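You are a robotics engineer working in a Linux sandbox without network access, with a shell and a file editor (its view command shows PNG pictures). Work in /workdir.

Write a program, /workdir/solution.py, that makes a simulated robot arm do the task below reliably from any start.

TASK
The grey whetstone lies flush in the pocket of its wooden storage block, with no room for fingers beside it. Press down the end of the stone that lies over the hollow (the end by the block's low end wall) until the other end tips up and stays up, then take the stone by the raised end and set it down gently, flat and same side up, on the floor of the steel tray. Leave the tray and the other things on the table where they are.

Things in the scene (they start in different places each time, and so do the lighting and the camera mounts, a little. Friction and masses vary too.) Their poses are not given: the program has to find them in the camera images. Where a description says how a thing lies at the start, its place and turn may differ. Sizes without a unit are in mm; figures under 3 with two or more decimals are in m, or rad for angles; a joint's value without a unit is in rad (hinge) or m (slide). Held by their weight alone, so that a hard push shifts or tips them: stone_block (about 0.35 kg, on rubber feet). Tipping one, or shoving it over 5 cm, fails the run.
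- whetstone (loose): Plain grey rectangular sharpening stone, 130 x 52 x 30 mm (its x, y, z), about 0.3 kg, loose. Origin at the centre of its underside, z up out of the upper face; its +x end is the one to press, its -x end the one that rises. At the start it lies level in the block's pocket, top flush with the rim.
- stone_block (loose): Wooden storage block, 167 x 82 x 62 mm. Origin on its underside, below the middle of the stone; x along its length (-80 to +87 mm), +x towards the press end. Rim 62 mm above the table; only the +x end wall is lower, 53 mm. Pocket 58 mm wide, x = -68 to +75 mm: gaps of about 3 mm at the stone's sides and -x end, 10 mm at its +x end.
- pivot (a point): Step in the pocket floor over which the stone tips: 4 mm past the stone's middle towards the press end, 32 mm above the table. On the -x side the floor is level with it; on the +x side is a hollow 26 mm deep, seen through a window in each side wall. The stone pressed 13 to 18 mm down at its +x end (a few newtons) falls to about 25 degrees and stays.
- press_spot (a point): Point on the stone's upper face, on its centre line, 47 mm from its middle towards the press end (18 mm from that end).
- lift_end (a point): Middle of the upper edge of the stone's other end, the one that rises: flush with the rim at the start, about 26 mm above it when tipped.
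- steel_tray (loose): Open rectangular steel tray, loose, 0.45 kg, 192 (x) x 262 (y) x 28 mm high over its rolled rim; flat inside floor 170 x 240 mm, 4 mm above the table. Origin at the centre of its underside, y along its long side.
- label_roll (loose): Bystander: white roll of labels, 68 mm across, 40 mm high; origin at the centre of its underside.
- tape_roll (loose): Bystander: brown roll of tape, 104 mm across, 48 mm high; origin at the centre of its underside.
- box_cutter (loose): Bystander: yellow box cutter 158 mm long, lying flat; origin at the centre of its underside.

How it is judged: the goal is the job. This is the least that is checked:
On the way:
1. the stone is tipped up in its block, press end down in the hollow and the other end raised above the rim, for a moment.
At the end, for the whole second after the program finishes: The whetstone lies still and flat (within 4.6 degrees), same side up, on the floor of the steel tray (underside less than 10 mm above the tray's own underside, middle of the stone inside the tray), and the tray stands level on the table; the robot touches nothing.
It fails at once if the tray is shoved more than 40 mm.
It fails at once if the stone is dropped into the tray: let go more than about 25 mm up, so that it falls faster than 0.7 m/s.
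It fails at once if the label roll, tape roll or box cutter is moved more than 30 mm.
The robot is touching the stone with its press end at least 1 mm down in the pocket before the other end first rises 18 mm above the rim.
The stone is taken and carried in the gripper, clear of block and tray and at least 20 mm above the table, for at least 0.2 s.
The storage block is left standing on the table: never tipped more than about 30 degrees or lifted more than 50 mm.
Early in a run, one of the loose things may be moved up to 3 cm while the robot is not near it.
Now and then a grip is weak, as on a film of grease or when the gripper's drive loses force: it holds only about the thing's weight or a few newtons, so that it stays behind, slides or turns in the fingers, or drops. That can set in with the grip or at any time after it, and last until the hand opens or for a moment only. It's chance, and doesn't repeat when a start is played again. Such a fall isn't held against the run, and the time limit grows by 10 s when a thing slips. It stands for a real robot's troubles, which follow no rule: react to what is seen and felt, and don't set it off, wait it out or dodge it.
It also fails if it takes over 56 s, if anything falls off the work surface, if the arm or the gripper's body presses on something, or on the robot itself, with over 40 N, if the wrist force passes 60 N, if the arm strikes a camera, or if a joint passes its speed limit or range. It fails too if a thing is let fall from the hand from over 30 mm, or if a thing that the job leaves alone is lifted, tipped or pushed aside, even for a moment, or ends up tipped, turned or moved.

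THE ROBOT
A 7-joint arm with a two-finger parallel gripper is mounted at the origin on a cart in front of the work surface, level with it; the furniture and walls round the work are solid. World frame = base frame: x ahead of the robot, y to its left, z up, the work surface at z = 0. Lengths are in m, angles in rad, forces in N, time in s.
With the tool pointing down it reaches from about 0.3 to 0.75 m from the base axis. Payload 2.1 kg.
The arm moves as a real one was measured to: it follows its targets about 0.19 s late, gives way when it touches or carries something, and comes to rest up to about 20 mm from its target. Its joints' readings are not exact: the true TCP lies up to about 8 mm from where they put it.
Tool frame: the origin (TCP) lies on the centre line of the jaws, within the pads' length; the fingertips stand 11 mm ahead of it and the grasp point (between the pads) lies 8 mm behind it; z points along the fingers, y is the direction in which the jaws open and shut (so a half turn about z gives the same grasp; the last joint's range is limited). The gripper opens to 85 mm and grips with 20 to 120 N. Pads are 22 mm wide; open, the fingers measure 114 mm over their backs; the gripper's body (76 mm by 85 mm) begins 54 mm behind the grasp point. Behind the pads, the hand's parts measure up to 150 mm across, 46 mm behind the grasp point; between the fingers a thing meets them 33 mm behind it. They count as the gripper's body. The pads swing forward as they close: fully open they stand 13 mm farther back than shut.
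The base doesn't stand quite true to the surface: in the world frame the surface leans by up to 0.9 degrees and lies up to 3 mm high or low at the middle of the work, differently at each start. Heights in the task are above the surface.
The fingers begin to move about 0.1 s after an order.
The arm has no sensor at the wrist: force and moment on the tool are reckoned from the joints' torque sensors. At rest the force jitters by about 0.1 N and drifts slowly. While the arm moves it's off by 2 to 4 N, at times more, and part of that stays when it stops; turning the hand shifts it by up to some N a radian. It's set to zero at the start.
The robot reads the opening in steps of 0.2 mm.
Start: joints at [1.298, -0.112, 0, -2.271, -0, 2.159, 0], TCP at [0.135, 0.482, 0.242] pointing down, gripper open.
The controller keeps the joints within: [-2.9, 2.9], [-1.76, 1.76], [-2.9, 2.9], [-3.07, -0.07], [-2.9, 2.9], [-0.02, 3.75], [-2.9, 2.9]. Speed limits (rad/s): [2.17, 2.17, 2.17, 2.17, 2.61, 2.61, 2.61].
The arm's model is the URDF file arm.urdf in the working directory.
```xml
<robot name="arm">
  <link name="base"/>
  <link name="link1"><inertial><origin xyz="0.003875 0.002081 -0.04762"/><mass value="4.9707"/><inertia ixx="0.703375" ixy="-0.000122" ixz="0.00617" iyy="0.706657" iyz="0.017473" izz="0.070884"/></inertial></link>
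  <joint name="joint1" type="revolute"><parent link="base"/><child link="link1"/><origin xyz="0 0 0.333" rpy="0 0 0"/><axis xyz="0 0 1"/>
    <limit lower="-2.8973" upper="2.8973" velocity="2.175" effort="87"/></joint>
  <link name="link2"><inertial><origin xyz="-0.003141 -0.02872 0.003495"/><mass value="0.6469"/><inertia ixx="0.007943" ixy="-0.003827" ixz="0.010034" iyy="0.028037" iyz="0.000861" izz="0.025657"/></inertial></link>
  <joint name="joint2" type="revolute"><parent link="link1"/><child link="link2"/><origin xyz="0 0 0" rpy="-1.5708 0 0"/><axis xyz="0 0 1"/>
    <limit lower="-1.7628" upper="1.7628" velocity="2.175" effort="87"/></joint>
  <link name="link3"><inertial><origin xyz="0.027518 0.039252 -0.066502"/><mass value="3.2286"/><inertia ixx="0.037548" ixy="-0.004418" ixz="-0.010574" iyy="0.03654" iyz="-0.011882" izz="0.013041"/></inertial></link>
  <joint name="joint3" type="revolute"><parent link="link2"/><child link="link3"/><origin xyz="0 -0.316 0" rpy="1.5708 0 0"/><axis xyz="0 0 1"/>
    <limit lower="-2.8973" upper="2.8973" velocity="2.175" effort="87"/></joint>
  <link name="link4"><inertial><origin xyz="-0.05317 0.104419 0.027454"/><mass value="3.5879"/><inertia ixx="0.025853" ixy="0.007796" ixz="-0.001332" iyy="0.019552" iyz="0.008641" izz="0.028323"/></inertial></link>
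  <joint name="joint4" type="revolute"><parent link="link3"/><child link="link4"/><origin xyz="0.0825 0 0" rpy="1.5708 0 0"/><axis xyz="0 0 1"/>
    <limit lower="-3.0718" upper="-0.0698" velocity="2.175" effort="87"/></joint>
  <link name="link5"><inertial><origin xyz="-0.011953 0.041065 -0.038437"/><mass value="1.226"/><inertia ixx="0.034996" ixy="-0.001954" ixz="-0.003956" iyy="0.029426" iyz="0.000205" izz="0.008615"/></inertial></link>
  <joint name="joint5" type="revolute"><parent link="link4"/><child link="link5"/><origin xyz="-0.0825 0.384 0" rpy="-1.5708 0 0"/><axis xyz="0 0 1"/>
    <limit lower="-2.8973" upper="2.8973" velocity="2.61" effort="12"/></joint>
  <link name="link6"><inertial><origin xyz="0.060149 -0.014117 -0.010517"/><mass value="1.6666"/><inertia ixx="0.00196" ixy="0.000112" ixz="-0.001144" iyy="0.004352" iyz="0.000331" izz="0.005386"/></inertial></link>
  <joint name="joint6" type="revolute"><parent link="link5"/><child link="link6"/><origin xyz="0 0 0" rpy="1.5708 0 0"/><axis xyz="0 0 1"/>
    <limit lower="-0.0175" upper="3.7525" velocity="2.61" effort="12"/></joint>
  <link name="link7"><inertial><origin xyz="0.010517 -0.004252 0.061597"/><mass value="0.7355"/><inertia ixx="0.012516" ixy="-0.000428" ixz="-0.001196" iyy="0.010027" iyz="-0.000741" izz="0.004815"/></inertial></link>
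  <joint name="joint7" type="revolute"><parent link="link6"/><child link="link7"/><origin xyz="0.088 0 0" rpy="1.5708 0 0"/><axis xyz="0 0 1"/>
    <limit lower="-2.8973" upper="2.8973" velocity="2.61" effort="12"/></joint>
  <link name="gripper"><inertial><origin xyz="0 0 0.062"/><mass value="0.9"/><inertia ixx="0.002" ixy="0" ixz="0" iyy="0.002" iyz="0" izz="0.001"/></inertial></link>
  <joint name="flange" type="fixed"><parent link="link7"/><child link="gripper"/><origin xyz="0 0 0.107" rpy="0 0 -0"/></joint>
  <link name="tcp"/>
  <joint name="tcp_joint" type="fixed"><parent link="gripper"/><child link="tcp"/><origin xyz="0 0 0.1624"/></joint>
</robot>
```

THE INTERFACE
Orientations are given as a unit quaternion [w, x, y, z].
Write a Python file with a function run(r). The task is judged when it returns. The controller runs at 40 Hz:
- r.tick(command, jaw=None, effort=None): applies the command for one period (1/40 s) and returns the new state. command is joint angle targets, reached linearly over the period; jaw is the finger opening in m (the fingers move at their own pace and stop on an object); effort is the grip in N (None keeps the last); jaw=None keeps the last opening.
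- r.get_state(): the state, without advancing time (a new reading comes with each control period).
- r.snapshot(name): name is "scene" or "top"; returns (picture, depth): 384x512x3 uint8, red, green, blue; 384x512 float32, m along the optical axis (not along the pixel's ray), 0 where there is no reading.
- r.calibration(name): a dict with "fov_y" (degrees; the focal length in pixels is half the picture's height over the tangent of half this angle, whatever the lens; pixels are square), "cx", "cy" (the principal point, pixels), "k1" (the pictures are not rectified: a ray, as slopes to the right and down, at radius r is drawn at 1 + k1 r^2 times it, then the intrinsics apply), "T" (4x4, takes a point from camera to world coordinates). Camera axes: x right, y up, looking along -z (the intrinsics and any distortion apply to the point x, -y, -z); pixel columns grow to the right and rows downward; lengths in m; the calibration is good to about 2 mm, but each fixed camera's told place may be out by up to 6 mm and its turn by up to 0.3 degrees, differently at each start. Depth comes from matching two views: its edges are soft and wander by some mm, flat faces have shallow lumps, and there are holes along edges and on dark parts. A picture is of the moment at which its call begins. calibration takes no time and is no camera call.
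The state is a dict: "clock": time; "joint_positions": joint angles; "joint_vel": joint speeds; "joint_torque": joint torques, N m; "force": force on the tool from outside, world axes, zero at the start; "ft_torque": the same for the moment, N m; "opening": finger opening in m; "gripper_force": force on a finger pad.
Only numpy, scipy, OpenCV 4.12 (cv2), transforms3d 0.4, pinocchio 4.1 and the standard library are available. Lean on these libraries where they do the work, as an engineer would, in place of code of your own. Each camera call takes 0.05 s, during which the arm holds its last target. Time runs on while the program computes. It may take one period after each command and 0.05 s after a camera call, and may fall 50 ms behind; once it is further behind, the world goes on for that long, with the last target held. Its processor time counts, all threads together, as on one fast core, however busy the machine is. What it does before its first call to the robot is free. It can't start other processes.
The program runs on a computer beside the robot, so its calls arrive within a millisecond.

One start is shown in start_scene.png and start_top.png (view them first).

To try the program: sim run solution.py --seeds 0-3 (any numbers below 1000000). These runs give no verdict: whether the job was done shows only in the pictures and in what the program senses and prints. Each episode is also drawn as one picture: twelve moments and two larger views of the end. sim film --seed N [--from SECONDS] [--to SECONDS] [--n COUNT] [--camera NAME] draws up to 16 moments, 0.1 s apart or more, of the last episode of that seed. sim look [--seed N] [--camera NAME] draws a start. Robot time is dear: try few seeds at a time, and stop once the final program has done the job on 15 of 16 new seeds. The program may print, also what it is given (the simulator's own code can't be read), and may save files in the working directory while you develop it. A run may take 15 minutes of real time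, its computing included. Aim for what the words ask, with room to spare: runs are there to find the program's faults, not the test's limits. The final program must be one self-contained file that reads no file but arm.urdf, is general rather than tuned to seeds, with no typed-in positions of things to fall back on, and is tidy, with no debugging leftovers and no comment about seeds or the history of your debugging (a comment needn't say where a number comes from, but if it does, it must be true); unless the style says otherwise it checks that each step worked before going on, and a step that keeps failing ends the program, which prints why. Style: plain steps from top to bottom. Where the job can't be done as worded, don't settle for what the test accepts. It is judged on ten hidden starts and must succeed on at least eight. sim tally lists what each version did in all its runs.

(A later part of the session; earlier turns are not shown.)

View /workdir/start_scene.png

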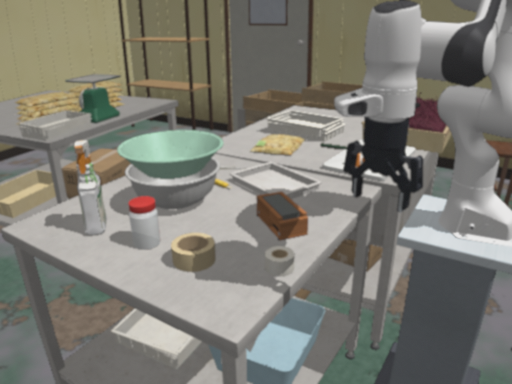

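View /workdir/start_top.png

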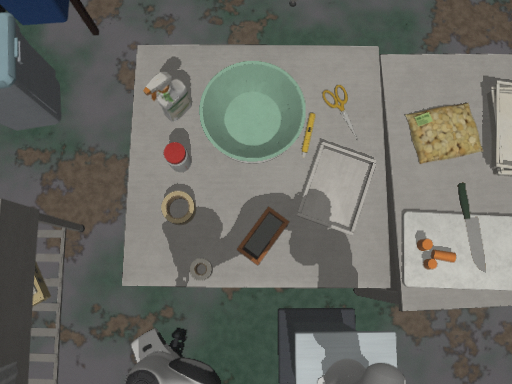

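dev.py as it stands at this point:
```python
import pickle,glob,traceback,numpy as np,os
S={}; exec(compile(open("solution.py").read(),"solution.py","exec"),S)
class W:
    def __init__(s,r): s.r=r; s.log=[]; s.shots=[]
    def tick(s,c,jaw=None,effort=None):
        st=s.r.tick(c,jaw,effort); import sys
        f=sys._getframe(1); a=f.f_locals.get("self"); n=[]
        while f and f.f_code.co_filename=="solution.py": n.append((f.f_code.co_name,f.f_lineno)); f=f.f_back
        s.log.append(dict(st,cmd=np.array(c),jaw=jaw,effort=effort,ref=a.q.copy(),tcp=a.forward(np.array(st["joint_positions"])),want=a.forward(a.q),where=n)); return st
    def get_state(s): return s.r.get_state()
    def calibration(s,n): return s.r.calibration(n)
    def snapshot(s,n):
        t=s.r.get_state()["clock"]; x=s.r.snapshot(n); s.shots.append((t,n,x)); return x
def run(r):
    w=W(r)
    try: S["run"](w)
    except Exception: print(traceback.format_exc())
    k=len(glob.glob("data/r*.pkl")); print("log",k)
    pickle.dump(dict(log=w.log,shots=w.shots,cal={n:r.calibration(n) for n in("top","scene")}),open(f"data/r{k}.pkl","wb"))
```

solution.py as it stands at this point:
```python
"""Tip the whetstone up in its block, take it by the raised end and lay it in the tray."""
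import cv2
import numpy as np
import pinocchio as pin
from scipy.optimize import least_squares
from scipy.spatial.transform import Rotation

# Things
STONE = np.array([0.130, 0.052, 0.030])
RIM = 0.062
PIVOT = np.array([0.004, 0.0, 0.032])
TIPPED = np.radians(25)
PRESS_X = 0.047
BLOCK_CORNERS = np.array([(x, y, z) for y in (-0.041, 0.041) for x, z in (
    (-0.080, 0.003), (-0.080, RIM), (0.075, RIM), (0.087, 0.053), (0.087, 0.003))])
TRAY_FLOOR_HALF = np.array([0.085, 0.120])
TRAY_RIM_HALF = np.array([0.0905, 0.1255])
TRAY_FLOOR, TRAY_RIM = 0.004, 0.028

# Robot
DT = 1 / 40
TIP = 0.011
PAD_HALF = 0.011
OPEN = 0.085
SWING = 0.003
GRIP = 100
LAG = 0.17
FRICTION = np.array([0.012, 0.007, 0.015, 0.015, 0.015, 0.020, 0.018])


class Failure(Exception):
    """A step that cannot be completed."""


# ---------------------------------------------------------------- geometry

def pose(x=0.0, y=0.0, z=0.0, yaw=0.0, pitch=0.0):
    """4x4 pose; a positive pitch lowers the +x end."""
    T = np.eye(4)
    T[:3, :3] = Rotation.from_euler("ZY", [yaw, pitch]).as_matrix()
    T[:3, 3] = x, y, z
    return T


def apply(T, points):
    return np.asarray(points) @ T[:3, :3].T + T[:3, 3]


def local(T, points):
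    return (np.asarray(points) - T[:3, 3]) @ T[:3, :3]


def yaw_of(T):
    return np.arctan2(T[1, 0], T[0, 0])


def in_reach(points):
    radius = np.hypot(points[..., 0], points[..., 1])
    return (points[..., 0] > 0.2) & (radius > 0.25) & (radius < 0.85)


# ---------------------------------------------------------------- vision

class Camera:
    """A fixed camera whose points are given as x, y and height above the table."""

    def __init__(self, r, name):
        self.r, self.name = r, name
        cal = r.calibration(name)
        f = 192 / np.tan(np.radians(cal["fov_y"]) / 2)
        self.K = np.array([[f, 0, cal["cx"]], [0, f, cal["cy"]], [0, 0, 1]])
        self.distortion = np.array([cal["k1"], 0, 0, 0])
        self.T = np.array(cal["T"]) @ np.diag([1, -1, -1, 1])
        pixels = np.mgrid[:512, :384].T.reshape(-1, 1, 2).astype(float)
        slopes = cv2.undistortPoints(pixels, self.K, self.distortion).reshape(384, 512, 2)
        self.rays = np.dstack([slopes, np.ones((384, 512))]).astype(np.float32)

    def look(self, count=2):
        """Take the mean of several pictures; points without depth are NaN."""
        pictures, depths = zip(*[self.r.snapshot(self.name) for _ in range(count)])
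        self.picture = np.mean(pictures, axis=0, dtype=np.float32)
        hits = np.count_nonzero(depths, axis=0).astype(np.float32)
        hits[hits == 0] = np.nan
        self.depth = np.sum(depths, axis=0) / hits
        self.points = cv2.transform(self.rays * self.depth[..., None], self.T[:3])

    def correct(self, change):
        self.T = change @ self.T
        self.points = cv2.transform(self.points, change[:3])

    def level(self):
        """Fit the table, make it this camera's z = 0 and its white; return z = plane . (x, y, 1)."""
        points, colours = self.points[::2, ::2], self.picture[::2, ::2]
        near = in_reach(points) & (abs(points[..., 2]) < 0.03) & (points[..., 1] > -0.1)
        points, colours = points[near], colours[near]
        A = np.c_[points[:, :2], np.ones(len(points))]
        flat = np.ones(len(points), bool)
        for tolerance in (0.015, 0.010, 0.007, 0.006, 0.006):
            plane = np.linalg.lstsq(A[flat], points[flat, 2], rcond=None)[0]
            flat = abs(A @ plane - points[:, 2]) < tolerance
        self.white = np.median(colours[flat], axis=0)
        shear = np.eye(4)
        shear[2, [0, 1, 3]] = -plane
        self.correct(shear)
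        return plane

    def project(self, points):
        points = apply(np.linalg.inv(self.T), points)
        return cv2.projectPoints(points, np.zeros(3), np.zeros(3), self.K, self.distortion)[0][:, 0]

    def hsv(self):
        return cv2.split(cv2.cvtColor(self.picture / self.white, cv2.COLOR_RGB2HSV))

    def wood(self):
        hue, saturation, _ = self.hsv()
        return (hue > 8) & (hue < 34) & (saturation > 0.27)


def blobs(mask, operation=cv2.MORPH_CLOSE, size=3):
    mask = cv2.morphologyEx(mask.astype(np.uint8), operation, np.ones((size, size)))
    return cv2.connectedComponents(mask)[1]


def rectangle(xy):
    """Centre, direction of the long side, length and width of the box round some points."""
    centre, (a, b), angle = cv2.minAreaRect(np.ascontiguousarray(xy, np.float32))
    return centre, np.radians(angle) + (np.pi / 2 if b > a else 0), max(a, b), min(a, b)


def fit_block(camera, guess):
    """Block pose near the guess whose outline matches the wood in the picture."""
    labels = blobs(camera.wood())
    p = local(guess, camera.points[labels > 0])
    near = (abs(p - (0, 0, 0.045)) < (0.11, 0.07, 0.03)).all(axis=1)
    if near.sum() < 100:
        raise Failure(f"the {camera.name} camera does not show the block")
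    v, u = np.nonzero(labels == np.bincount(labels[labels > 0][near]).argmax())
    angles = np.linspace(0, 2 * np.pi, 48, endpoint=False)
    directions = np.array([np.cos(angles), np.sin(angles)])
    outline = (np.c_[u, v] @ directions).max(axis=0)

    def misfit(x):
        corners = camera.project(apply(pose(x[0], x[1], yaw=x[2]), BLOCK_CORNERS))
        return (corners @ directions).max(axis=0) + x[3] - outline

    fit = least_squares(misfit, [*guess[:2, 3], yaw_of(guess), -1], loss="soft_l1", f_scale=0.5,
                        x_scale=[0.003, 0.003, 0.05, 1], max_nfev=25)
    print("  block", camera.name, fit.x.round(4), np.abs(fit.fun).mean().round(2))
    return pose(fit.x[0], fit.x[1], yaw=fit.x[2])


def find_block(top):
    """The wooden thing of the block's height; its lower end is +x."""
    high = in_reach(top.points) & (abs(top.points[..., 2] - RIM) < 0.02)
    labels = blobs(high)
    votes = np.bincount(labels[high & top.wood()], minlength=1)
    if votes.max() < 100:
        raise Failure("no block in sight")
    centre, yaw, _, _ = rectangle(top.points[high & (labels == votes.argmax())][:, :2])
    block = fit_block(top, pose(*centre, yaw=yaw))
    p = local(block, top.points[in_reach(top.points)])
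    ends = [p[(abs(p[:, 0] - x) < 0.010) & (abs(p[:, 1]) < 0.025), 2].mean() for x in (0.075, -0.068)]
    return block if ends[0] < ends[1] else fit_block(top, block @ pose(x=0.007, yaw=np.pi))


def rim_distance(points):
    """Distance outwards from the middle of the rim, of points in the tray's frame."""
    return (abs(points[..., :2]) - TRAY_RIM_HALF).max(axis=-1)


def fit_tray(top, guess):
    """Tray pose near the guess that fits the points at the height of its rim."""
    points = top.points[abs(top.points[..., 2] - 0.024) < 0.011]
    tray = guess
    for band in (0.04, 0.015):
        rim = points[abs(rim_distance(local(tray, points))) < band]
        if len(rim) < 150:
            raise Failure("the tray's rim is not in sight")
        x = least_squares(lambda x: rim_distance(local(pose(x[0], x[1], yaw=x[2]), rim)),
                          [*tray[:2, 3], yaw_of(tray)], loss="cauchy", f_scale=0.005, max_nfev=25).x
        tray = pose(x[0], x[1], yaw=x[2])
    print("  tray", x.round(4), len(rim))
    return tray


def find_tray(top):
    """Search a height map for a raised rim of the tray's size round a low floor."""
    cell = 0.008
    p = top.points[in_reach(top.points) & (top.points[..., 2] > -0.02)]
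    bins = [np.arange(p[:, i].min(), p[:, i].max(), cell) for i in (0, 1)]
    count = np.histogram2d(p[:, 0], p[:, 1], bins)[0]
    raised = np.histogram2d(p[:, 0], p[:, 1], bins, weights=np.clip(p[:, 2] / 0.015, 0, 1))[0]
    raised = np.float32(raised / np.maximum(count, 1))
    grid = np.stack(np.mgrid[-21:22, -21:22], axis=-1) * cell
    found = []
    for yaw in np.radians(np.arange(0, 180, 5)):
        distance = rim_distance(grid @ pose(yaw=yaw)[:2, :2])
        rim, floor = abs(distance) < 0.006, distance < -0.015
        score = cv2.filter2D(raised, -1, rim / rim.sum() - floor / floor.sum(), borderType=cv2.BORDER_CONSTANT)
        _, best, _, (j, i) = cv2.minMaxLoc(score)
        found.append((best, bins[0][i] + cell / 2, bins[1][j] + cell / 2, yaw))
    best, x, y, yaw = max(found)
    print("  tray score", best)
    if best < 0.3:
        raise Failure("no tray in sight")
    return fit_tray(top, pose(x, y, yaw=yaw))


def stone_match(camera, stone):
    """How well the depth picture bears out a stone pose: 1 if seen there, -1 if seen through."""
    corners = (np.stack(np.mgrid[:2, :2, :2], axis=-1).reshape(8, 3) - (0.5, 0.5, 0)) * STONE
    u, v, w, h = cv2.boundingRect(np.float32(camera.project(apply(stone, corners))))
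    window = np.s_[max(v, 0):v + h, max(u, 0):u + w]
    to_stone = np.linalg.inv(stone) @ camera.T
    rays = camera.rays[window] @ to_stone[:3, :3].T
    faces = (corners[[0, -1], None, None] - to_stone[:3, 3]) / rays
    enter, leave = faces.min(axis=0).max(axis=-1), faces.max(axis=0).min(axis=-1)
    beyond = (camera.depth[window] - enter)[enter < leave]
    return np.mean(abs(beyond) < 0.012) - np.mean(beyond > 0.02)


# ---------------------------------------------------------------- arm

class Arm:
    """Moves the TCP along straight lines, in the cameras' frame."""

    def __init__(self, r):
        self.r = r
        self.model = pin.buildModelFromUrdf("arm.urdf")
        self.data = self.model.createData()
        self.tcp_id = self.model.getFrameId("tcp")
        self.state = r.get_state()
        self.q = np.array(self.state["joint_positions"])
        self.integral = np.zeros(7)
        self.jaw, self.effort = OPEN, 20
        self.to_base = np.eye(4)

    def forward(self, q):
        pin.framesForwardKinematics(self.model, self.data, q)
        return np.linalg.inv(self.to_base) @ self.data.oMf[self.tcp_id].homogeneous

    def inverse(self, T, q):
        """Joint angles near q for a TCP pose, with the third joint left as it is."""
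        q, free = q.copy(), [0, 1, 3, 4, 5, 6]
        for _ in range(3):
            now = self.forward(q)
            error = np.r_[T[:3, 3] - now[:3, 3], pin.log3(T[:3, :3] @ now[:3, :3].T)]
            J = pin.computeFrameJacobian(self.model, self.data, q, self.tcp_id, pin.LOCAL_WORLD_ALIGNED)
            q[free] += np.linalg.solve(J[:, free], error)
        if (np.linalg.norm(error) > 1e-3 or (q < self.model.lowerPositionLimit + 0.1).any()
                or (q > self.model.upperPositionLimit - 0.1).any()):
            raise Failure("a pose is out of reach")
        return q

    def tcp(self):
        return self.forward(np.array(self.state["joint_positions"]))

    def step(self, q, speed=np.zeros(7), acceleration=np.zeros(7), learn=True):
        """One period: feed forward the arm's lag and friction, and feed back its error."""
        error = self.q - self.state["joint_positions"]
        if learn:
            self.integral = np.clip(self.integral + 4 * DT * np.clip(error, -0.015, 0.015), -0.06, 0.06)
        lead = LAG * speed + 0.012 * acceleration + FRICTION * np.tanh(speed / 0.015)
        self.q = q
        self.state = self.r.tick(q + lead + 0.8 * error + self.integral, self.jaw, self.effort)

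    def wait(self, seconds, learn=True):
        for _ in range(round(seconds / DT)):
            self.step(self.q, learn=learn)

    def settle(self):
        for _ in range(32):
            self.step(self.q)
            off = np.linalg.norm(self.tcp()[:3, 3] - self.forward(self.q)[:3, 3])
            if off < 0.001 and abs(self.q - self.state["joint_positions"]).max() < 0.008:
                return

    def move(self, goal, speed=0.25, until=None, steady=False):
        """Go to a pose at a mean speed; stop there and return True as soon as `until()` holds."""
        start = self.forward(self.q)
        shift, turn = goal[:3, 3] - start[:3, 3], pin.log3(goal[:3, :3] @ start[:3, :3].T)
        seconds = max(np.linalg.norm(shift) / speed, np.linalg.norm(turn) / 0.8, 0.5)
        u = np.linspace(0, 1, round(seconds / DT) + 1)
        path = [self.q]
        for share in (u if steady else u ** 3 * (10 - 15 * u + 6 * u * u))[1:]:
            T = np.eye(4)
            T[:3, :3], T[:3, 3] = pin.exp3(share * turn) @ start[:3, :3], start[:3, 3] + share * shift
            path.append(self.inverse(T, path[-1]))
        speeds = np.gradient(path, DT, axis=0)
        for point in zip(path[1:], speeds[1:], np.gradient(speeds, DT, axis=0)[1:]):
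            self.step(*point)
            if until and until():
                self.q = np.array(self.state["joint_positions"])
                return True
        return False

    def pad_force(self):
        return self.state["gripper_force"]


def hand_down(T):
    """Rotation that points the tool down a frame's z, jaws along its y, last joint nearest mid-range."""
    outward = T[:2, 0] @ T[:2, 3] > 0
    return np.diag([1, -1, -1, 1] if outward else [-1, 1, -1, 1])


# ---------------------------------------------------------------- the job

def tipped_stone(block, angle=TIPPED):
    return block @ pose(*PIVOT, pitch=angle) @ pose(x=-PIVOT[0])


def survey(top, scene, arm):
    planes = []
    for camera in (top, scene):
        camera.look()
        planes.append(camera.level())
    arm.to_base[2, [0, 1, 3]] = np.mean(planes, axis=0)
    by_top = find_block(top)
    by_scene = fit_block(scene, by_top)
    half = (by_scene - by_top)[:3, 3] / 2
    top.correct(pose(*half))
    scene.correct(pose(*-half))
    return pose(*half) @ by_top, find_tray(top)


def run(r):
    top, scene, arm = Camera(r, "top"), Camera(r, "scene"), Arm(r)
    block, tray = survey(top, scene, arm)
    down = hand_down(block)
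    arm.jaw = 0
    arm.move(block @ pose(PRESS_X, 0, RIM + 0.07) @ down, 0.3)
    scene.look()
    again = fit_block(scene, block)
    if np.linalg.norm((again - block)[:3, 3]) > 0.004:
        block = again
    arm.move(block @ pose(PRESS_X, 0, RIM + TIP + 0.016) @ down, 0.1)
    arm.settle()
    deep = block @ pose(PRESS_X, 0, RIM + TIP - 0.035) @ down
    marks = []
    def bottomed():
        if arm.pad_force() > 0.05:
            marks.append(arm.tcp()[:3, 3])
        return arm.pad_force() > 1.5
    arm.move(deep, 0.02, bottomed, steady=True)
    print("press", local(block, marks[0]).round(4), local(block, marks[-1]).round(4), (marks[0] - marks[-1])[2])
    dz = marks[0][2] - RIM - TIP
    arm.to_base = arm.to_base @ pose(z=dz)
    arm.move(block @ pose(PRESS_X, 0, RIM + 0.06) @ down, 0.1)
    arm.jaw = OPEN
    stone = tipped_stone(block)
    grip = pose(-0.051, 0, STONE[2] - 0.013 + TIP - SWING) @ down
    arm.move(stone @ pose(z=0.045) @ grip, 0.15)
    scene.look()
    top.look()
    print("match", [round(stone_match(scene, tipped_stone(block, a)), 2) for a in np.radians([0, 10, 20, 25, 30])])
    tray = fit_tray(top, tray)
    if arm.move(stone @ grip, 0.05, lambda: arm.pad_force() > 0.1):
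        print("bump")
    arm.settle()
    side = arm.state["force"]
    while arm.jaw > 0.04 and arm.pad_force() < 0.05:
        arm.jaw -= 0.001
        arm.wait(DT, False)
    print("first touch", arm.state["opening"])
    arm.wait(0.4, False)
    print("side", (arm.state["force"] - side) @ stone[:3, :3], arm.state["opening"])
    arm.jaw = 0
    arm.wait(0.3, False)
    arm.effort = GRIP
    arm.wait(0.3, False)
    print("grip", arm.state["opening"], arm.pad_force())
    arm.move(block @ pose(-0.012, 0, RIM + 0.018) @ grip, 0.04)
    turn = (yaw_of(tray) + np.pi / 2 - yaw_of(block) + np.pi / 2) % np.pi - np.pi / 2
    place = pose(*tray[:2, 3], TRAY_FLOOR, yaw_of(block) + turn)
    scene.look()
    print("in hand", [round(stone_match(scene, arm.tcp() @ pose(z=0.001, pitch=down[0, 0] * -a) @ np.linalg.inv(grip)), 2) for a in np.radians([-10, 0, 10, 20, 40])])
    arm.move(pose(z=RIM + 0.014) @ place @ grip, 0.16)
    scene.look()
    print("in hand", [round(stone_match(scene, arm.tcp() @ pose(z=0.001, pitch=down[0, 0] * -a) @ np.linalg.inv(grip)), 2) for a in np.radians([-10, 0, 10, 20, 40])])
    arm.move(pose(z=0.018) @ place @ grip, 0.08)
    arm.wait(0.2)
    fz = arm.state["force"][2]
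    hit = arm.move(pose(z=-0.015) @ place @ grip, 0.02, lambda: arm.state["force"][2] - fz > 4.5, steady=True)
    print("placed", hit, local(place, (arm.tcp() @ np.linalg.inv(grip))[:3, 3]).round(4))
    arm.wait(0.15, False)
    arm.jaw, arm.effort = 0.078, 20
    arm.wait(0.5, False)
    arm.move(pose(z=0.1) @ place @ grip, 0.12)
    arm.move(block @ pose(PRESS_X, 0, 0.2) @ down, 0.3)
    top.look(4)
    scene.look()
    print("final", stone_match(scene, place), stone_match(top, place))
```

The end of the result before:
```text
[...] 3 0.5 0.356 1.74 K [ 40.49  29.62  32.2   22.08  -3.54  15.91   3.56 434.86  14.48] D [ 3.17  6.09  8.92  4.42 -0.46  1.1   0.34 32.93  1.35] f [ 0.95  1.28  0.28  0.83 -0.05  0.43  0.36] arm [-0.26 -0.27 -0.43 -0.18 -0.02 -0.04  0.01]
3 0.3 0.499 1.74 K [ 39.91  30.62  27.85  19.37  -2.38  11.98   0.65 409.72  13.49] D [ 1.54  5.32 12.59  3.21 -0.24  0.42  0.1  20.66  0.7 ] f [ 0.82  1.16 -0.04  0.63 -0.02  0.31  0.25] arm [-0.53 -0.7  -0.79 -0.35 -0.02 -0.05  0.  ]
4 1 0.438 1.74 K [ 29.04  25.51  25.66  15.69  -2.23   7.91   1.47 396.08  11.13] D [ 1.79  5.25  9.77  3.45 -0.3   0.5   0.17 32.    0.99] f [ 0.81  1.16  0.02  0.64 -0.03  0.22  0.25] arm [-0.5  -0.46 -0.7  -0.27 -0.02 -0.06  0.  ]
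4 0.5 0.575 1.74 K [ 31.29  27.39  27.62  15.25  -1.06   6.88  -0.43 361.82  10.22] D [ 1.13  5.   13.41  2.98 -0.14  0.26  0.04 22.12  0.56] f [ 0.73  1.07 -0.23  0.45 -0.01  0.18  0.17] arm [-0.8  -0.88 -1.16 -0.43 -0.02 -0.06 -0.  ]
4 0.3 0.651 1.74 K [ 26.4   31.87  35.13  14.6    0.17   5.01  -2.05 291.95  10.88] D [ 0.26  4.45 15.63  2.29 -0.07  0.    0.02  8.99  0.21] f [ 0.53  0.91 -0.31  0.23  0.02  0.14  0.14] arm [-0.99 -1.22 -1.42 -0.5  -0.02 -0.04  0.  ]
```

```bash
cd /workdir; cat > plant.py <<'E'
import pickle,numpy as np,pinocchio as pin
m=pin.buildModelFromUrdf("arm.urdf"); D=m.createData(); F=m.getFrameId("gripper"); TCP=m.getFrameId("tcp")
class Plant:
    def __init__(s,q,f=(1,1.25,.7,.85,.6,.5,.42),delay=.075,bias=np.zeros(7),ks=1,ds=1,arm=.03):
        s.q=np.array(q,float); s.v=np.zeros(7); s.t=0; s.h=[s.q.copy()]*60; s.f=np.array(f); s.d=int(round(delay/.005)); s.b=np.array(bias); s.ks=ks; s.ds=ds;s.arm=arm; s.tf=np.zeros(7)
    def get_state(s): return dict(clock=s.t,joint_positions=s.q.copy(),joint_vel=s.v.copy(),gripper_force=0.,opening=.085,force=np.zeros(3))
    def tick(s,c,jaw=None,effort=None):
        p=s.h[-1]; J=pin.computeFrameJacobian(m,D,s.q,F,pin.LOCAL_WORLD_ALIGNED)
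        K=s.ks*(np.diag([40,30,50,25,35,25,10])+J.T@np.diag([400]*3+[15]*3)@J); B=s.ds*(np.diag([4,6,5,5,3,2,1])+J.T@np.diag([37]*3+[2]*3)@J)
        M=pin.crba(m,D,s.q); M=np.triu(M)+np.triu(M,1).T+s.arm*np.eye(7); A=np.linalg.inv(M+.005*B)
        C=pin.rnea(m,D,s.q,s.v,np.zeros(7)).copy()-pin.computeGeneralizedGravity(m,D,s.q)
        for i in range(5):
            s.h.append(p+(c-p)*(i+1)/5); u=s.h[-1-s.d]
            v=A@(M@s.v+.005*(K@(u-s.q)-C+s.b+s.tf))
            for _ in range(3):
                for j in range(7):
                    n=np.clip(s.tf[j]-v[j]/(.005*A[j,j]),-s.f[j],s.f[j]); v=v+.005*A[:,j]*(n-s.tf[j]); s.tf[j]=n
            s.v=v; s.q=s.q+.005*v
        s.t+=.025; return s.get_state()
if __name__=="__main__":
    from scipy.optimize import least_squares
    np.set_printoptions(precision=3,suppress=True,linewidth=200)
    for k,T in((0,9),(1,8.6)):
        L=[l for l in pickle.load(open(f"data/r{k}.pkl","rb"))["log"] if l["clock"]<T]
        def res(x,dl):
            P=Plant(L[0]["joint_positions"],x[:7],dl,x[7:14],x[14],x[15],x[16]); o=[]
            for i,l in enumerate(L):
                if i:
                    for _ in range(int(round((l["clock"]-L[i-1]["clock"])/.025))-1): P.tick(L[i-1]["cmd"])
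                o.append(P.tick(l["cmd"])["joint_positions"]-l["joint_positions"])
            return np.ravel(o)
        x=np.r_[1,1.25,.7,.85,.6,.5,.42,np.zeros(7),1,1,.03]
        for dl in(.07,.085):
            r=least_squares(res,x,args=(dl,),max_nfev=6,diff_step=1e-2,loss="soft_l1",f_scale=.003); print(k,dl,np.std(res(x,dl)),np.std(r.fun),r.x)
E
time python3 plant.py
```

```text
0 0.07 0.013035699579290362 0.0069280467613980394 [ 0.977  1.164  0.793  0.707  0.722  0.587  0.414  0.339  0.452 -0.344  0.268  0.058  0.317 -0.051  0.929  1.107  0.049]
0 0.085 0.010809144153532142 0.00888402677095518 [ 1.003  1.25   0.702  0.853  0.616  0.508  0.455  0.04   0.037 -0.033  0.024  0.011  0.043  0.018  0.945  1.019 -0.004]
1 0.07 0.00933454809645162 0.00599934823109823 [ 1.089  1.175  0.732  0.837  0.681  0.464  0.491  0.148  0.119 -0.151  0.079  0.042  0.164 -0.015  0.893  1.017  0.017]
1 0.085 0.008537200142194874 0.003440435030249481 [ 1.154  0.988  0.843  0.959  0.669  0.718  0.507  0.409  0.465 -0.471  0.199 -0.012  0.477  0.029  0.861  0.824  0.007]

real	1m36.728s
user	1m40.819s
sys	0m0.212s
```

```bash
cd /workdir; cat > arm_new.py <<'E'
class Arm:
    """Moves the TCP along straight lines given in the cameras' frame."""

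    def __init__(self, r):
        self.r = r
        self.model = pin.buildModelFromUrdf("arm.urdf")
        self.data = self.model.createData()
        self.tcp_id, self.flange_id = self.model.getFrameId("tcp"), self.model.getFrameId("gripper")
        self.state = r.get_state()
        self.targets = deque([np.array(self.state["joint_positions"])] * DELAY, maxlen=DELAY)
        self.integral = np.zeros(7)
        self.jaw, self.effort, self.load = OPEN, 20, 0.0
        self.to_base = np.eye(4)

    def forward(self, q):
        pin.framesForwardKinematics(self.model, self.data, np.array(q))
        return np.linalg.inv(self.to_base) @ self.data.oMf[self.tcp_id].homogeneous

    def jacobian(self, q, frame):
        return pin.computeFrameJacobian(self.model, self.data, q, frame, pin.LOCAL_WORLD_ALIGNED)

    def inverse(self, T, q):
        """Joint angles near q for a TCP pose."""
        for _ in range(3):
            now = self.forward(q)
            error = np.r_[T[:3, 3] - now[:3, 3], pin.log3(T[:3, :3] @ now[:3, :3].T)]
            J = self.jacobian(q, self.tcp_id)
            q = q + J.T @ np.linalg.solve(J @ J.T + 1e-6 * np.eye(6), error)
        if (np.linalg.norm(error) > 1e-3 or (q < self.model.lowerPositionLimit + 0.1).any()
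                or (q > self.model.upperPositionLimit - 0.1).any()):
            raise Failure("a pose is out of reach")
        return q

    def tcp(self):
        return self.forward(self.state["joint_positions"])

    def pad_force(self):
        return self.state["gripper_force"]

    def step(self, q, speed=np.zeros(7), acceleration=np.zeros(7), correct=True):
        """One period. The target leads q by what it takes to overcome damping, inertia and friction."""
        error = (self.targets[0] - self.state["joint_positions"]) * correct
        self.targets.append(q)
        J = self.jacobian(q, self.flange_id)
        stiffness = np.diag(JOINT_STIFFNESS) + J.T * HAND_STIFFNESS @ J
        damping = np.diag(JOINT_DAMPING) + J.T * HAND_DAMPING @ J
        self.integral = np.clip(self.integral + KI * DT * stiffness @ error, -1.5 * FRICTION, 1.5 * FRICTION)
        torque = (damping @ speed + pin.crba(self.model, self.data, q) @ acceleration + self.load * J[2]
                  + KF * FRICTION * np.tanh(speed / V0 + error / E0) + self.integral)
        self.state = self.r.tick(q + np.linalg.solve(stiffness, torque) + KP * error, self.jaw, self.effort)

    def wait(self, seconds, correct=True):
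        for _ in range(round(seconds / DT)):
            self.step(self.targets[-1], correct=correct)

    def settle(self):
        self.wait(DELAY * DT)
        for _ in range(30):
            if np.linalg.norm((self.tcp() - self.forward(self.targets[-1]))[:3, 3]) < 0.0012:
                break
            self.wait(DT)

    def move(self, goal, speed=0.25, until=None):
        """Go to a pose; if `until()` comes to hold on the way, stop there and return True."""
        start = self.forward(self.targets[-1])
        shift, turn = goal[:3, 3] - start[:3, 3], pin.log3(goal[:3, :3] @ start[:3, :3].T)
        shares, knots = np.linspace(0, 1, 17), [self.targets[-1]]
        for share in shares[1:]:
            T = np.eye(4)
            T[:3, :3], T[:3, 3] = pin.exp3(share * turn) @ start[:3, :3], start[:3, 3] + share * shift
            knots.append(self.inverse(T, knots[-1]))
        path = CubicSpline(shares, knots)
        cruise = max(np.linalg.norm(shift) / speed, abs(path(shares, 1)).max() / JOINT_SPEED, 0.3)
        ramp = min(cruise, 0.2 + 1.6 * max(np.linalg.norm(shift), 0.3 * np.linalg.norm(turn)) / cruise)
        rate = np.convolve(np.ones(round(cruise / DT)), np.hanning(round(ramp / DT) + 2))
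        joints = path(np.cumsum(rate) / rate.sum())
        speeds = np.gradient(joints, DT, axis=0)
        for point in zip(joints, speeds, np.gradient(speeds, DT, axis=0)):
            self.step(*point)
            if until and until():
                self.targets.extend([np.array(self.state["joint_positions"])] * DELAY)
                return True
        return False
E
cat > tune.py <<'E'
from plant import *
from collections import deque
from scipy.interpolate import CubicSpline
import itertools,sys
from multiprocessing import Pool
S={}; exec(open("solution.py").read(),S)
S.update(deque=deque,CubicSpline=CubicSpline,JOINT_STIFFNESS=np.array([40,30,50,25,35,25,10.]),JOINT_DAMPING=np.array([4,6,5,5,3,2,1.]),HAND_STIFFNESS=np.repeat([400,15],3),HAND_DAMPING=np.repeat([37,2],3),FRICTION=np.array([1,1.15,.75,.85,.65,.55,.45]),JOINT_SPEED=1.1)
exec(open("arm_new.py").read(),S); pose=S["pose"]
def trial(p):
    S.update(p); out=[]; rng=np.random.default_rng(0)
    for k in range(6):
        P=Plant([1.298,-.107,0,-2.27,0,2.159,0],np.array([1,1.15,.75,.85,.65,.55,.45])*rng.uniform(.7,1.35,7),rng.uniform(.065,.095),np.array([.4,.45,-.45,.2,0,.4,0])*rng.uniform(0,1.2,7),rng.uniform(.85,1.1),rng.uniform(.8,1.15))
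        A=S["Arm"](P); B=pose(rng.uniform(.42,.53),rng.uniform(.2,.34),0,rng.uniform(2,4.2)); dn=S["hand_down"](B); st=S["tipped_stone"](B); g=pose(-.051,0,.025)@dn
        E=[];V=[];st0=A.step
        def step(*a,**kw):
            w=A.forward(A.targets[-min(3,len(A.targets))]); st0(*a,**kw); E.append(np.linalg.norm((A.tcp()-w)[:3,3])*1e3); V.append(abs(P.v).max())
        A.step=step; o=[]
        for T,sp,se in((B@pose(.047,0,.13)@dn,.35,0),(B@pose(.047,0,.09)@dn,.1,1),(B@pose(.047,0,.06)@dn,.02,0),(B@pose(.047,0,.12)@dn,.12,0),(st@pose(z=.045)@g,.15,0),(st@g,.06,1),(B@pose(-.012,0,.08)@g,.06,0),(pose(.5,0,.08,3.1)@g,.2,0)):
            E.clear(); A.move(T,sp); 
            if se: A.settle()
            o+=[max(E)]+([E[-1]] if se else [])
        A.wait(1); out.append(o+[max(E[-20:]),P.t,max(V)])
    return p,np.mean(out,0),np.max(out,0)
if __name__=="__main__":
    np.set_printoptions(precision=1,suppress=True,linewidth=220)
    ps=[dict(DELAY=d,KP=kp,KI=ki,KF=kf,V0=.01,E0=e0) for d in(3,4) for kp,ki in((0,1.5),(.3,1),(.3,2.5),(.6,1.5)) for kf in(.8,) for e0 in(1e9,.01,.003)]
    for p,a,b in Pool(4).map(trial,ps): print(list(p.values()),a,b)
E
OMP_NUM_THREADS=1 OPENBLAS_NUM_THREADS=1 python3 tune.py
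```

```text
Traceback (most recent call last):
  File "/workdir/tune.py", line 27, in <module>
    for p,a,b in Pool(4).map(trial,ps): print(list(p.values()),a,b)
                 ~~~~~~~~~~~^^^^^^^^^^
multiprocessing.pool.MaybeEncodingError: Error sending result: '<multiprocessing.pool.ExceptionWithTraceback object at 0x7fe6e6142270>'. Reason: 'PicklingError("Can't pickle <class 'Failure'>: attribute lookup Failure on builtins failed")'
```

```bash
cd /workdir; sed -i 's/raise Failure("a pose is out of reach")/raise RuntimeError(f"a pose is out of reach {q} {error}")/' arm_new.py; OMP_NUM_THREADS=1 OPENBLAS_NUM_THREADS=1 python3 tune.py 2>&1 | tail -3
```

```text
    raise self._value
RuntimeError: a pose is out of reach [ 0.5  0.2 -0.4 -2.3  0.1  2.5 -2.8] [ 0. -0.  0. -0. -0. -0.]
```

```bash
cd /workdir; sed -i 's/pose(.5,0,.08,3.1)@g/pose(.5,0,.08,S["yaw_of"](B)-.6)@g/' tune.py; OMP_NUM_THREADS=1 OPENBLAS_NUM_THREADS=1 python3 tune.py 2>&1 | tail -30
```

```text
[3, 0, 1.5, 0.8, 0.01, 1000000000.0] [ 6.8  5.8  2.8  3.1  5.5  4.5  3.1  2.3  3.9  5.9  3.7 13.9  1.1] [ 8.1  7.2  4.1  4.1  7.4  5.7  4.   2.7  4.8  7.1  4.7 14.3  1.1]
[3, 0, 1.5, 0.8, 0.01, 0.01] [ 6.8  5.8  2.2  2.4  5.5  4.3  3.1  2.   3.7  5.8  3.3 13.9  1.1] [ 8.1  7.1  2.8  2.9  7.4  5.1  3.9  2.3  4.7  7.   4.3 14.3  1.1]
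[3, 0, 1.5, 0.8, 0.01, 0.003] [ 6.7  5.5  1.7  1.8  5.5  3.9  3.1  1.5  3.5  5.8  2.9 13.8  1.1] [ 8.1  6.9  2.7  2.7  7.5  4.6  4.1  2.   4.5  7.2  3.8 14.3  1.1]
[3, 0.3, 1, 0.8, 0.01, 1000000000.0] [ 6.1  4.9  3.4  3.5  4.7  3.4  3.   1.5  3.   5.   3.4 13.6  1.1] [ 7.7  6.7  4.6  4.6  6.5  4.3  3.7  2.1  4.7  6.1  4.  13.9  1.2]
[3, 0.3, 1, 0.8, 0.01, 0.01] [ 6.1  4.8  2.9  2.9  4.8  3.1  3.   1.4  2.9  4.9  3.2 13.6  1.1] [ 7.7  6.6  3.7  3.7  6.5  3.7  3.5  2.   4.6  5.9  3.7 13.9  1.2]
[3, 0.3, 1, 0.8, 0.01, 0.003] [ 6.   4.7  2.3  2.3  4.8  2.7  3.   1.2  2.9  4.8  2.6 13.6  1.1] [ 7.7  6.5  2.7  2.7  6.5  3.1  3.7  1.3  4.3  5.8  3.2 13.9  1.2]
[3, 0.3, 2.5, 0.8, 0.01, 1000000000.0] [ 6.9  5.7  1.7  3.8  5.4  5.   3.6  1.8  3.8  5.5  2.3 13.8  1.1] [ 8.9  7.4  2.8  4.4  5.9  5.9  4.   2.4  5.3  7.   3.2 14.3  1.2]
[3, 0.3, 2.5, 0.8, 0.01, 0.01] [ 6.8  5.6  1.5  2.7  5.5  5.1  3.2  1.5  3.7  5.4  1.9 13.7  1.1] [ 8.9  7.3  2.3  3.7  6.1  5.9  3.6  1.7  4.4  6.6  2.3 14.3  1.2]
[3, 0.3, 2.5, 0.8, 0.01, 0.003] [ 6.8  5.4  1.2  1.7  5.4  4.9  3.1  1.4  3.6  5.3  1.5 13.6  1.1] [ 8.8  7.1  1.5  2.3  6.1  5.7  3.4  1.7  4.5  6.4  2.  14.3  1.2]
[3, 0.6, 1.5, 0.8, 0.01, 1000000000.0] [ 6.1  5.   2.6  3.   4.5  3.9  2.8  1.5  2.8  5.   2.7 13.7  1.1] [ 8.9  6.6  3.1  3.2  5.4  4.6  3.4  2.1  3.3  6.4  3.3 14.3  1.2]
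[3, 0.6, 1.5, 0.8, 0.01, 0.01] [ 6.1  5.   2.1  2.1  4.4  3.6  2.9  1.3  2.8  5.   2.3 13.7  1.1] [ 8.9  6.6  2.5  2.5  5.4  4.1  3.5  1.6  3.3  6.7  2.6 14.3  1.2]
[3, 0.6, 1.5, 0.8, 0.01, 0.003] [ 6.1  5.   1.6  1.6  4.4  3.5  2.9  1.2  3.1  5.   2.  13.3  1.1] [ 8.9  6.4  2.   1.9  5.5  3.9  3.5  1.3  3.4  6.8  2.6 14.3  1.2]
[4, 0, 1.5, 0.8, 0.01, 1000000000.0] [ 6.5  4.3  1.9  2.1  5.3  3.8  3.3  1.5  3.4  5.6  2.9 13.5  1.1] [ 9.4  5.8  2.8  2.8  7.5  4.6  4.3  2.2  5.6  6.8  3.9 13.9  1.1]
[4, 0, 1.5, 0.8, 0.01, 0.01] [ 6.5  4.2  1.6  1.9  5.3  3.7  3.4  1.2  3.2  5.5  2.6 13.5  1.1] [ 9.4  5.7  2.4  2.4  7.5  4.3  4.2  1.5  5.5  6.6  3.3 13.9  1.1]
[4, 0, 1.5, 0.8, 0.01, 0.003] [ 6.4  4.2  1.3  1.5  5.3  3.5  3.4  1.1  3.2  5.4  2.3 13.4  1.1] [ 9.4  5.5  1.6  2.2  7.5  4.   4.   1.5  5.4  6.5  3.3 13.7  1.1]
[4, 0.3, 1, 0.8, 0.01, 1000000000.0] [ 5.8  3.8  2.4  2.7  4.8  3.1  3.2  1.1  3.   4.8  2.4 13.5  1.1] [ 8.3  4.7  3.3  3.3  6.9  4.   4.2  1.6  4.5  6.2  3.6 13.9  1.1]
[4, 0.3, 1, 0.8, 0.01, 0.01] [ 5.7  3.8  2.1  2.4  4.9  2.9  3.1  1.   3.1  4.7  2.2 13.3  1.1] [ 8.3  4.8  2.7  2.7  6.9  3.5  3.9  1.6  4.5  6.2  3.4 13.9  1.1]
[4, 0.3, 1, 0.8, 0.01, 0.003] [ 5.7  3.8  1.7  1.8  4.9  2.6  3.1  0.9  3.1  4.6  2.  13.1  1.1] [ 8.3  4.9  2.1  2.   6.9  3.   3.5  1.2  4.4  5.9  3.3 13.7  1.1]
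[4, 0.3, 2.5, 0.8, 0.01, 1000000000.0] [ 5.3  4.2  1.9  3.9  4.9  4.1  3.5  1.2  2.4  5.3  2.  13.8  1.1] [ 7.7  5.4  2.6  4.9  6.7  5.4  4.   1.6  3.   6.9  3.4 14.3  1.1]
[4, 0.3, 2.5, 0.8, 0.01, 0.01] [ 5.3  4.1  1.5  3.2  4.7  3.8  3.4  1.1  2.3  5.2  1.8 13.6  1.1] [ 7.7  5.4  2.   3.8  6.6  4.6  3.7  1.5  2.7  6.9  2.7 14.3  1.1]
[4, 0.3, 2.5, 0.8, 0.01, 0.003] [ 5.2  3.9  1.2  1.8  4.8  3.4  3.2  1.   2.4  5.   1.3 13.3  1.1] [ 7.7  5.2  1.2  2.5  6.6  3.7  3.7  1.2  3.   6.9  1.8 14.2  1.1]
[4, 0.6, 1.5, 0.8, 0.01, 1000000000.0] [ 4.9  3.5  2.   3.1  4.4  3.3  3.   1.   3.2  4.4  1.9 13.4  1.1] [ 7.2  4.7  2.4  3.8  6.1  4.   3.6  1.5  4.5  5.5  3.2 14.1  1.1]
[4, 0.6, 1.5, 0.8, 0.01, 0.01] [ 4.9  3.4  1.7  2.3  4.4  3.   3.   1.   3.1  4.3  1.9 13.3  1.1] [ 7.2  4.7  2.2  3.1  6.1  3.5  3.7  1.4  4.2  5.5  3.1 13.9  1.1]
[4, 0.6, 1.5, 0.8, 0.01, 0.003] [ 4.9  3.4  1.3  1.6  4.5  2.5  3.1  0.8  2.9  4.3  1.6 13.   1.1] [ 7.2  4.7  1.7  2.2  6.1  2.6  3.6  1.2  3.8  5.5  2.3 13.6  1.1]
```

```bash
cd /workdir; cat > splice.py <<'E'
s=open("solution.py").read()
a=open("arm_new.py").read().replace('raise RuntimeError(f"a pose is out of reach {q} {error}")','raise Failure("a pose is out of reach")')
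a=a.replace("KI * DT","1.8 * DT").replace("KF * FRICTION * np.tanh(speed / V0 + error / E0)","0.8 * FRICTION * np.tanh(speed / 0.01 + error / 0.003)").replace("KP * error","0.4 * error")
i,j=s.index("class Arm:"),s.index("def hand_down")
s=s[:i]+a+"\n\n"+s[j:]
s=s.replace("import cv2","from collections import deque\n\nimport cv2").replace("from scipy.optimize","from scipy.interpolate import CubicSpline\nfrom scipy.optimize")
i,j=s.index("LAG ="),s.index("class Failure")
s=s[:i]+'''JOINT_SPEED = 1.1
DELAY = 4
JOINT_STIFFNESS = np.array([40, 30, 50, 25, 35, 25, 10])
JOINT_DAMPING = np.array([4, 6, 5, 5, 3, 2, 1])
HAND_STIFFNESS = np.repeat([400, 15], 3)
HAND_DAMPING = np.repeat([37, 2], 3)
FRICTION = np.array([1.0, 1.15, 0.75, 0.85, 0.65, 0.55, 0.45])


'''+s[j:]
s=s[:s.index("def run(r)")]+'''def run(r):
    top, scene, arm = Camera(r, "top"), Camera(r, "scene"), Arm(r)
    block, tray = survey(top, scene, arm)
    down = hand_down(block)
    arm.jaw = 0
    arm.move(block @ pose(PRESS_X, 0, RIM + 0.07) @ down, 0.35)
    scene.look()
    again = fit_block(scene, block)
    if np.linalg.norm((again - block)[:3, 3]) > 0.004:
        block = again
    arm.move(block @ pose(PRESS_X, 0, RIM + TIP + 0.018) @ down, 0.1)
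    arm.settle()
    deep = block @ pose(PRESS_X, 0, RIM + TIP - 0.04) @ down
    marks = []
    def bottomed():
        if arm.pad_force() > 0.05:
            marks.append(arm.tcp()[:3, 3])
        return arm.pad_force() > 1.2
    arm.move(deep, 0.02, bottomed)
    sink = (marks[0] - marks[-1])[2]
    x = 0.004 + (sink + 0.0031) / 0.466 + 0.011
    print("press", local(block, marks[0]).round(4), local(block, marks[-1]).round(4), sink, "dx", x - local(block, marks[-1])[0])
    dz = marks[0][2] - RIM - TIP
    arm.to_base = arm.to_base @ pose(z=dz)
    arm.move(block @ pose(PRESS_X, 0, RIM + 0.05) @ down, 0.1)
    arm.jaw = OPEN
    stone = tipped_stone(block)
    grip = pose(-0.051, 0, STONE[2] - 0.013 + TIP - SWING) @ down
    arm.move(stone @ pose(z=0.045) @ grip, 0.15)
    scene.look()
    top.look()
    print("match", np.round([stone_match(scene, tipped_stone(block, a)) for a in np.radians([0, 10, 20, 25, 30])], 2))
    tray = fit_tray(top, tray)
    if arm.move(stone @ grip, 0.06, lambda: arm.pad_force() > 0.1):
        print("bump")
    arm.settle()
    arm.wait(0.1, False)
    side = arm.state["force"]
    while arm.jaw > 0.04 and arm.pad_force() < 0.05:
        arm.jaw -= 0.001
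        arm.wait(DT, False)
    width = arm.state["opening"]
    arm.wait(0.25, False)
    push = (arm.state["force"] - side) @ stone[:3, 1]
    print("first touch", width, push, arm.pad_force(), arm.state["opening"], local(stone, arm.tcp()[:3, 3]).round(4))
    off = np.sign(push) * (width - STONE[1]) / 2
    if abs(off) > 0.002:
        arm.to_base = arm.to_base @ pose(*off * stone[:3, 1])
        arm.move(stone @ grip, 0.05)
        arm.settle()
    arm.jaw = 0
    arm.wait(0.35, False)
    arm.effort = GRIP
    arm.wait(0.25, False)
    print("grip", arm.state["opening"], arm.pad_force(), (arm.state["force"] - side) @ stone[:3, :3], local(stone, arm.tcp()[:3, 3]).round(4))
    arm.load = 3
    arm.move(block @ pose(-0.012, 0, RIM + 0.018) @ grip, 0.05)
    turn = (yaw_of(tray) + np.pi / 2 - yaw_of(block) + np.pi / 2) % np.pi - np.pi / 2
    place = pose(*tray[:2, 3], TRAY_FLOOR, yaw_of(block) + turn)
    def inhand():
        scene.look()
        print("in hand", np.round([stone_match(scene, arm.tcp() @ pose(z=0.001, pitch=down[0, 0] * -a) @ np.linalg.inv(grip)) for a in np.radians([-10, 0, 10, 20, 40, 60])], 2), arm.state["opening"], arm.pad_force())
    inhand()
    arm.move(pose(z=RIM + 0.014) @ place @ grip, 0.2)
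    inhand()
    arm.move(pose(z=0.016) @ place @ grip, 0.1)
    arm.wait(0.2)
    fz = arm.state["force"][2]
    hit = arm.move(pose(z=-0.02) @ place @ grip, 0.02, lambda: arm.state["force"][2] - fz > 4.5)
    print("placed", hit, local(place, (arm.tcp() @ np.linalg.inv(grip))[:3, 3]).round(4))
    arm.load = 0
    arm.wait(0.15, False)
    arm.jaw, arm.effort = 0.078, 20
    arm.wait(0.5, False)
    arm.move(pose(z=0.1) @ place @ grip, 0.15)
    arm.move(block @ pose(PRESS_X, 0, 0.2) @ down, 0.35)
    top.look(4)
    scene.look()
    print("final", stone_match(scene, place), stone_match(top, place))
'''
open("solution.py","w").write(s)
E
python3 splice.py; sed -i 's/ref=a.q.copy()/ref=a.targets[0].copy()/; s/want=a.forward(a.q)/want=a.forward(a.targets[0])/' dev.py; sim run dev.py --seeds 1-2
```

```text
seed 1: ran (22.59 s, 0.42 s of it while the program computed)
  peaks (forces smoothed over 0.04 s; joint_speed as a share of its limit): {'wrist_N': 5.36, 'joint_speed': 0.42}
  printed:
      block top [ 0.4609  0.334   0.9797 -1.0537] 0.35
      block top [ 0.4643  0.3391 -2.1564 -1.1725] 0.33
      block scene [ 0.4695  0.336  -2.1387 -1.4204] 0.51
      tray score 0.6032589673995972
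      tray [0.5474 0.0931 2.3147] 1005
      block scene [ 0.4669  0.3375 -2.1387 -1.4204] 0.51
    press [ 0.0469 -0.0001  0.0773] [0.0479 0.     0.075 ] 0.0023115483348130628 dx -0.021291675961587486
    match [0.62 0.42 0.18 0.09 0.01]
      tray [0.5467 0.0924 2.3147] 1009
    first touch 0.044164 -0.3985914992860767 0.0 0.040001 [-0.051  -0.0001  0.0248]
    grip 0.0 0.0 [ 0.60797613 -0.38808564 -0.28090703] [-0.0509 -0.0001  0.0254]
    in hand [-0.71 -0.72 -0.7  -0.52 -0.24 -0.15] 0.0 0.0
    in hand [-0.89 -0.88 -0.84 -0.84 -0.86 -0.73] 0.0 0.0
    placed True [-0.0001  0.0002 -0.0149]
    final -0.733433734939759 -0.9208731241473398
    log 2
seed 2: ran (22.49 s, 0.24 s of it while the program computed)
  peaks (forces smoothed over 0.04 s; joint_speed as a share of its limit): {'wrist_N': 5.8, 'joint_speed': 0.41}
  printed:
      block top [ 0.5305  0.3351  2.2437 -0.8229] 0.19
      block scene [ 0.5217  0.3418  2.2613 -1.1917] 0.32
      tray score 0.6382647752761841
      tray [0.4952 0.059  0.5921] 929
      block scene [ 0.5269  0.3379  2.2648 -1.0639] 0.31
    press [0.0473 0.0004 0.0795] [ 0.0461 -0.0003  0.0644] 0.015161039926146216 dx 0.008116792065365516
    match [0.22 0.63 0.69 0.59 0.51]
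      tray [0.4964 0.0586 0.5907] 960
    first touch 0.056291 0.7322706289589234 6.333601152337565 0.052128 [-0.0518 -0.0004  0.0254]
    grip 0.051947 6.110784932971001 [-0.78920673 -1.52608048  0.10035018] [-0.0518 -0.002   0.0254]
    in hand [-0.36  0.51  0.16 -0.09  0.05  0.07] 0.048508 103.38029919192195
    in hand [-0.53  0.16  0.06 -0.22 -0.33 -0.25] 0.048508 103.35502775385976
    placed True [0.0006 0.0003 0.0041]
    final 0.546972860125261 0.7198211624441133
    log 3
seed 1 drawn, picture: /workdir/pics/film_17_1.png
seed 2 drawn, picture: /workdir/pics/film_17_2.png
2 run
```

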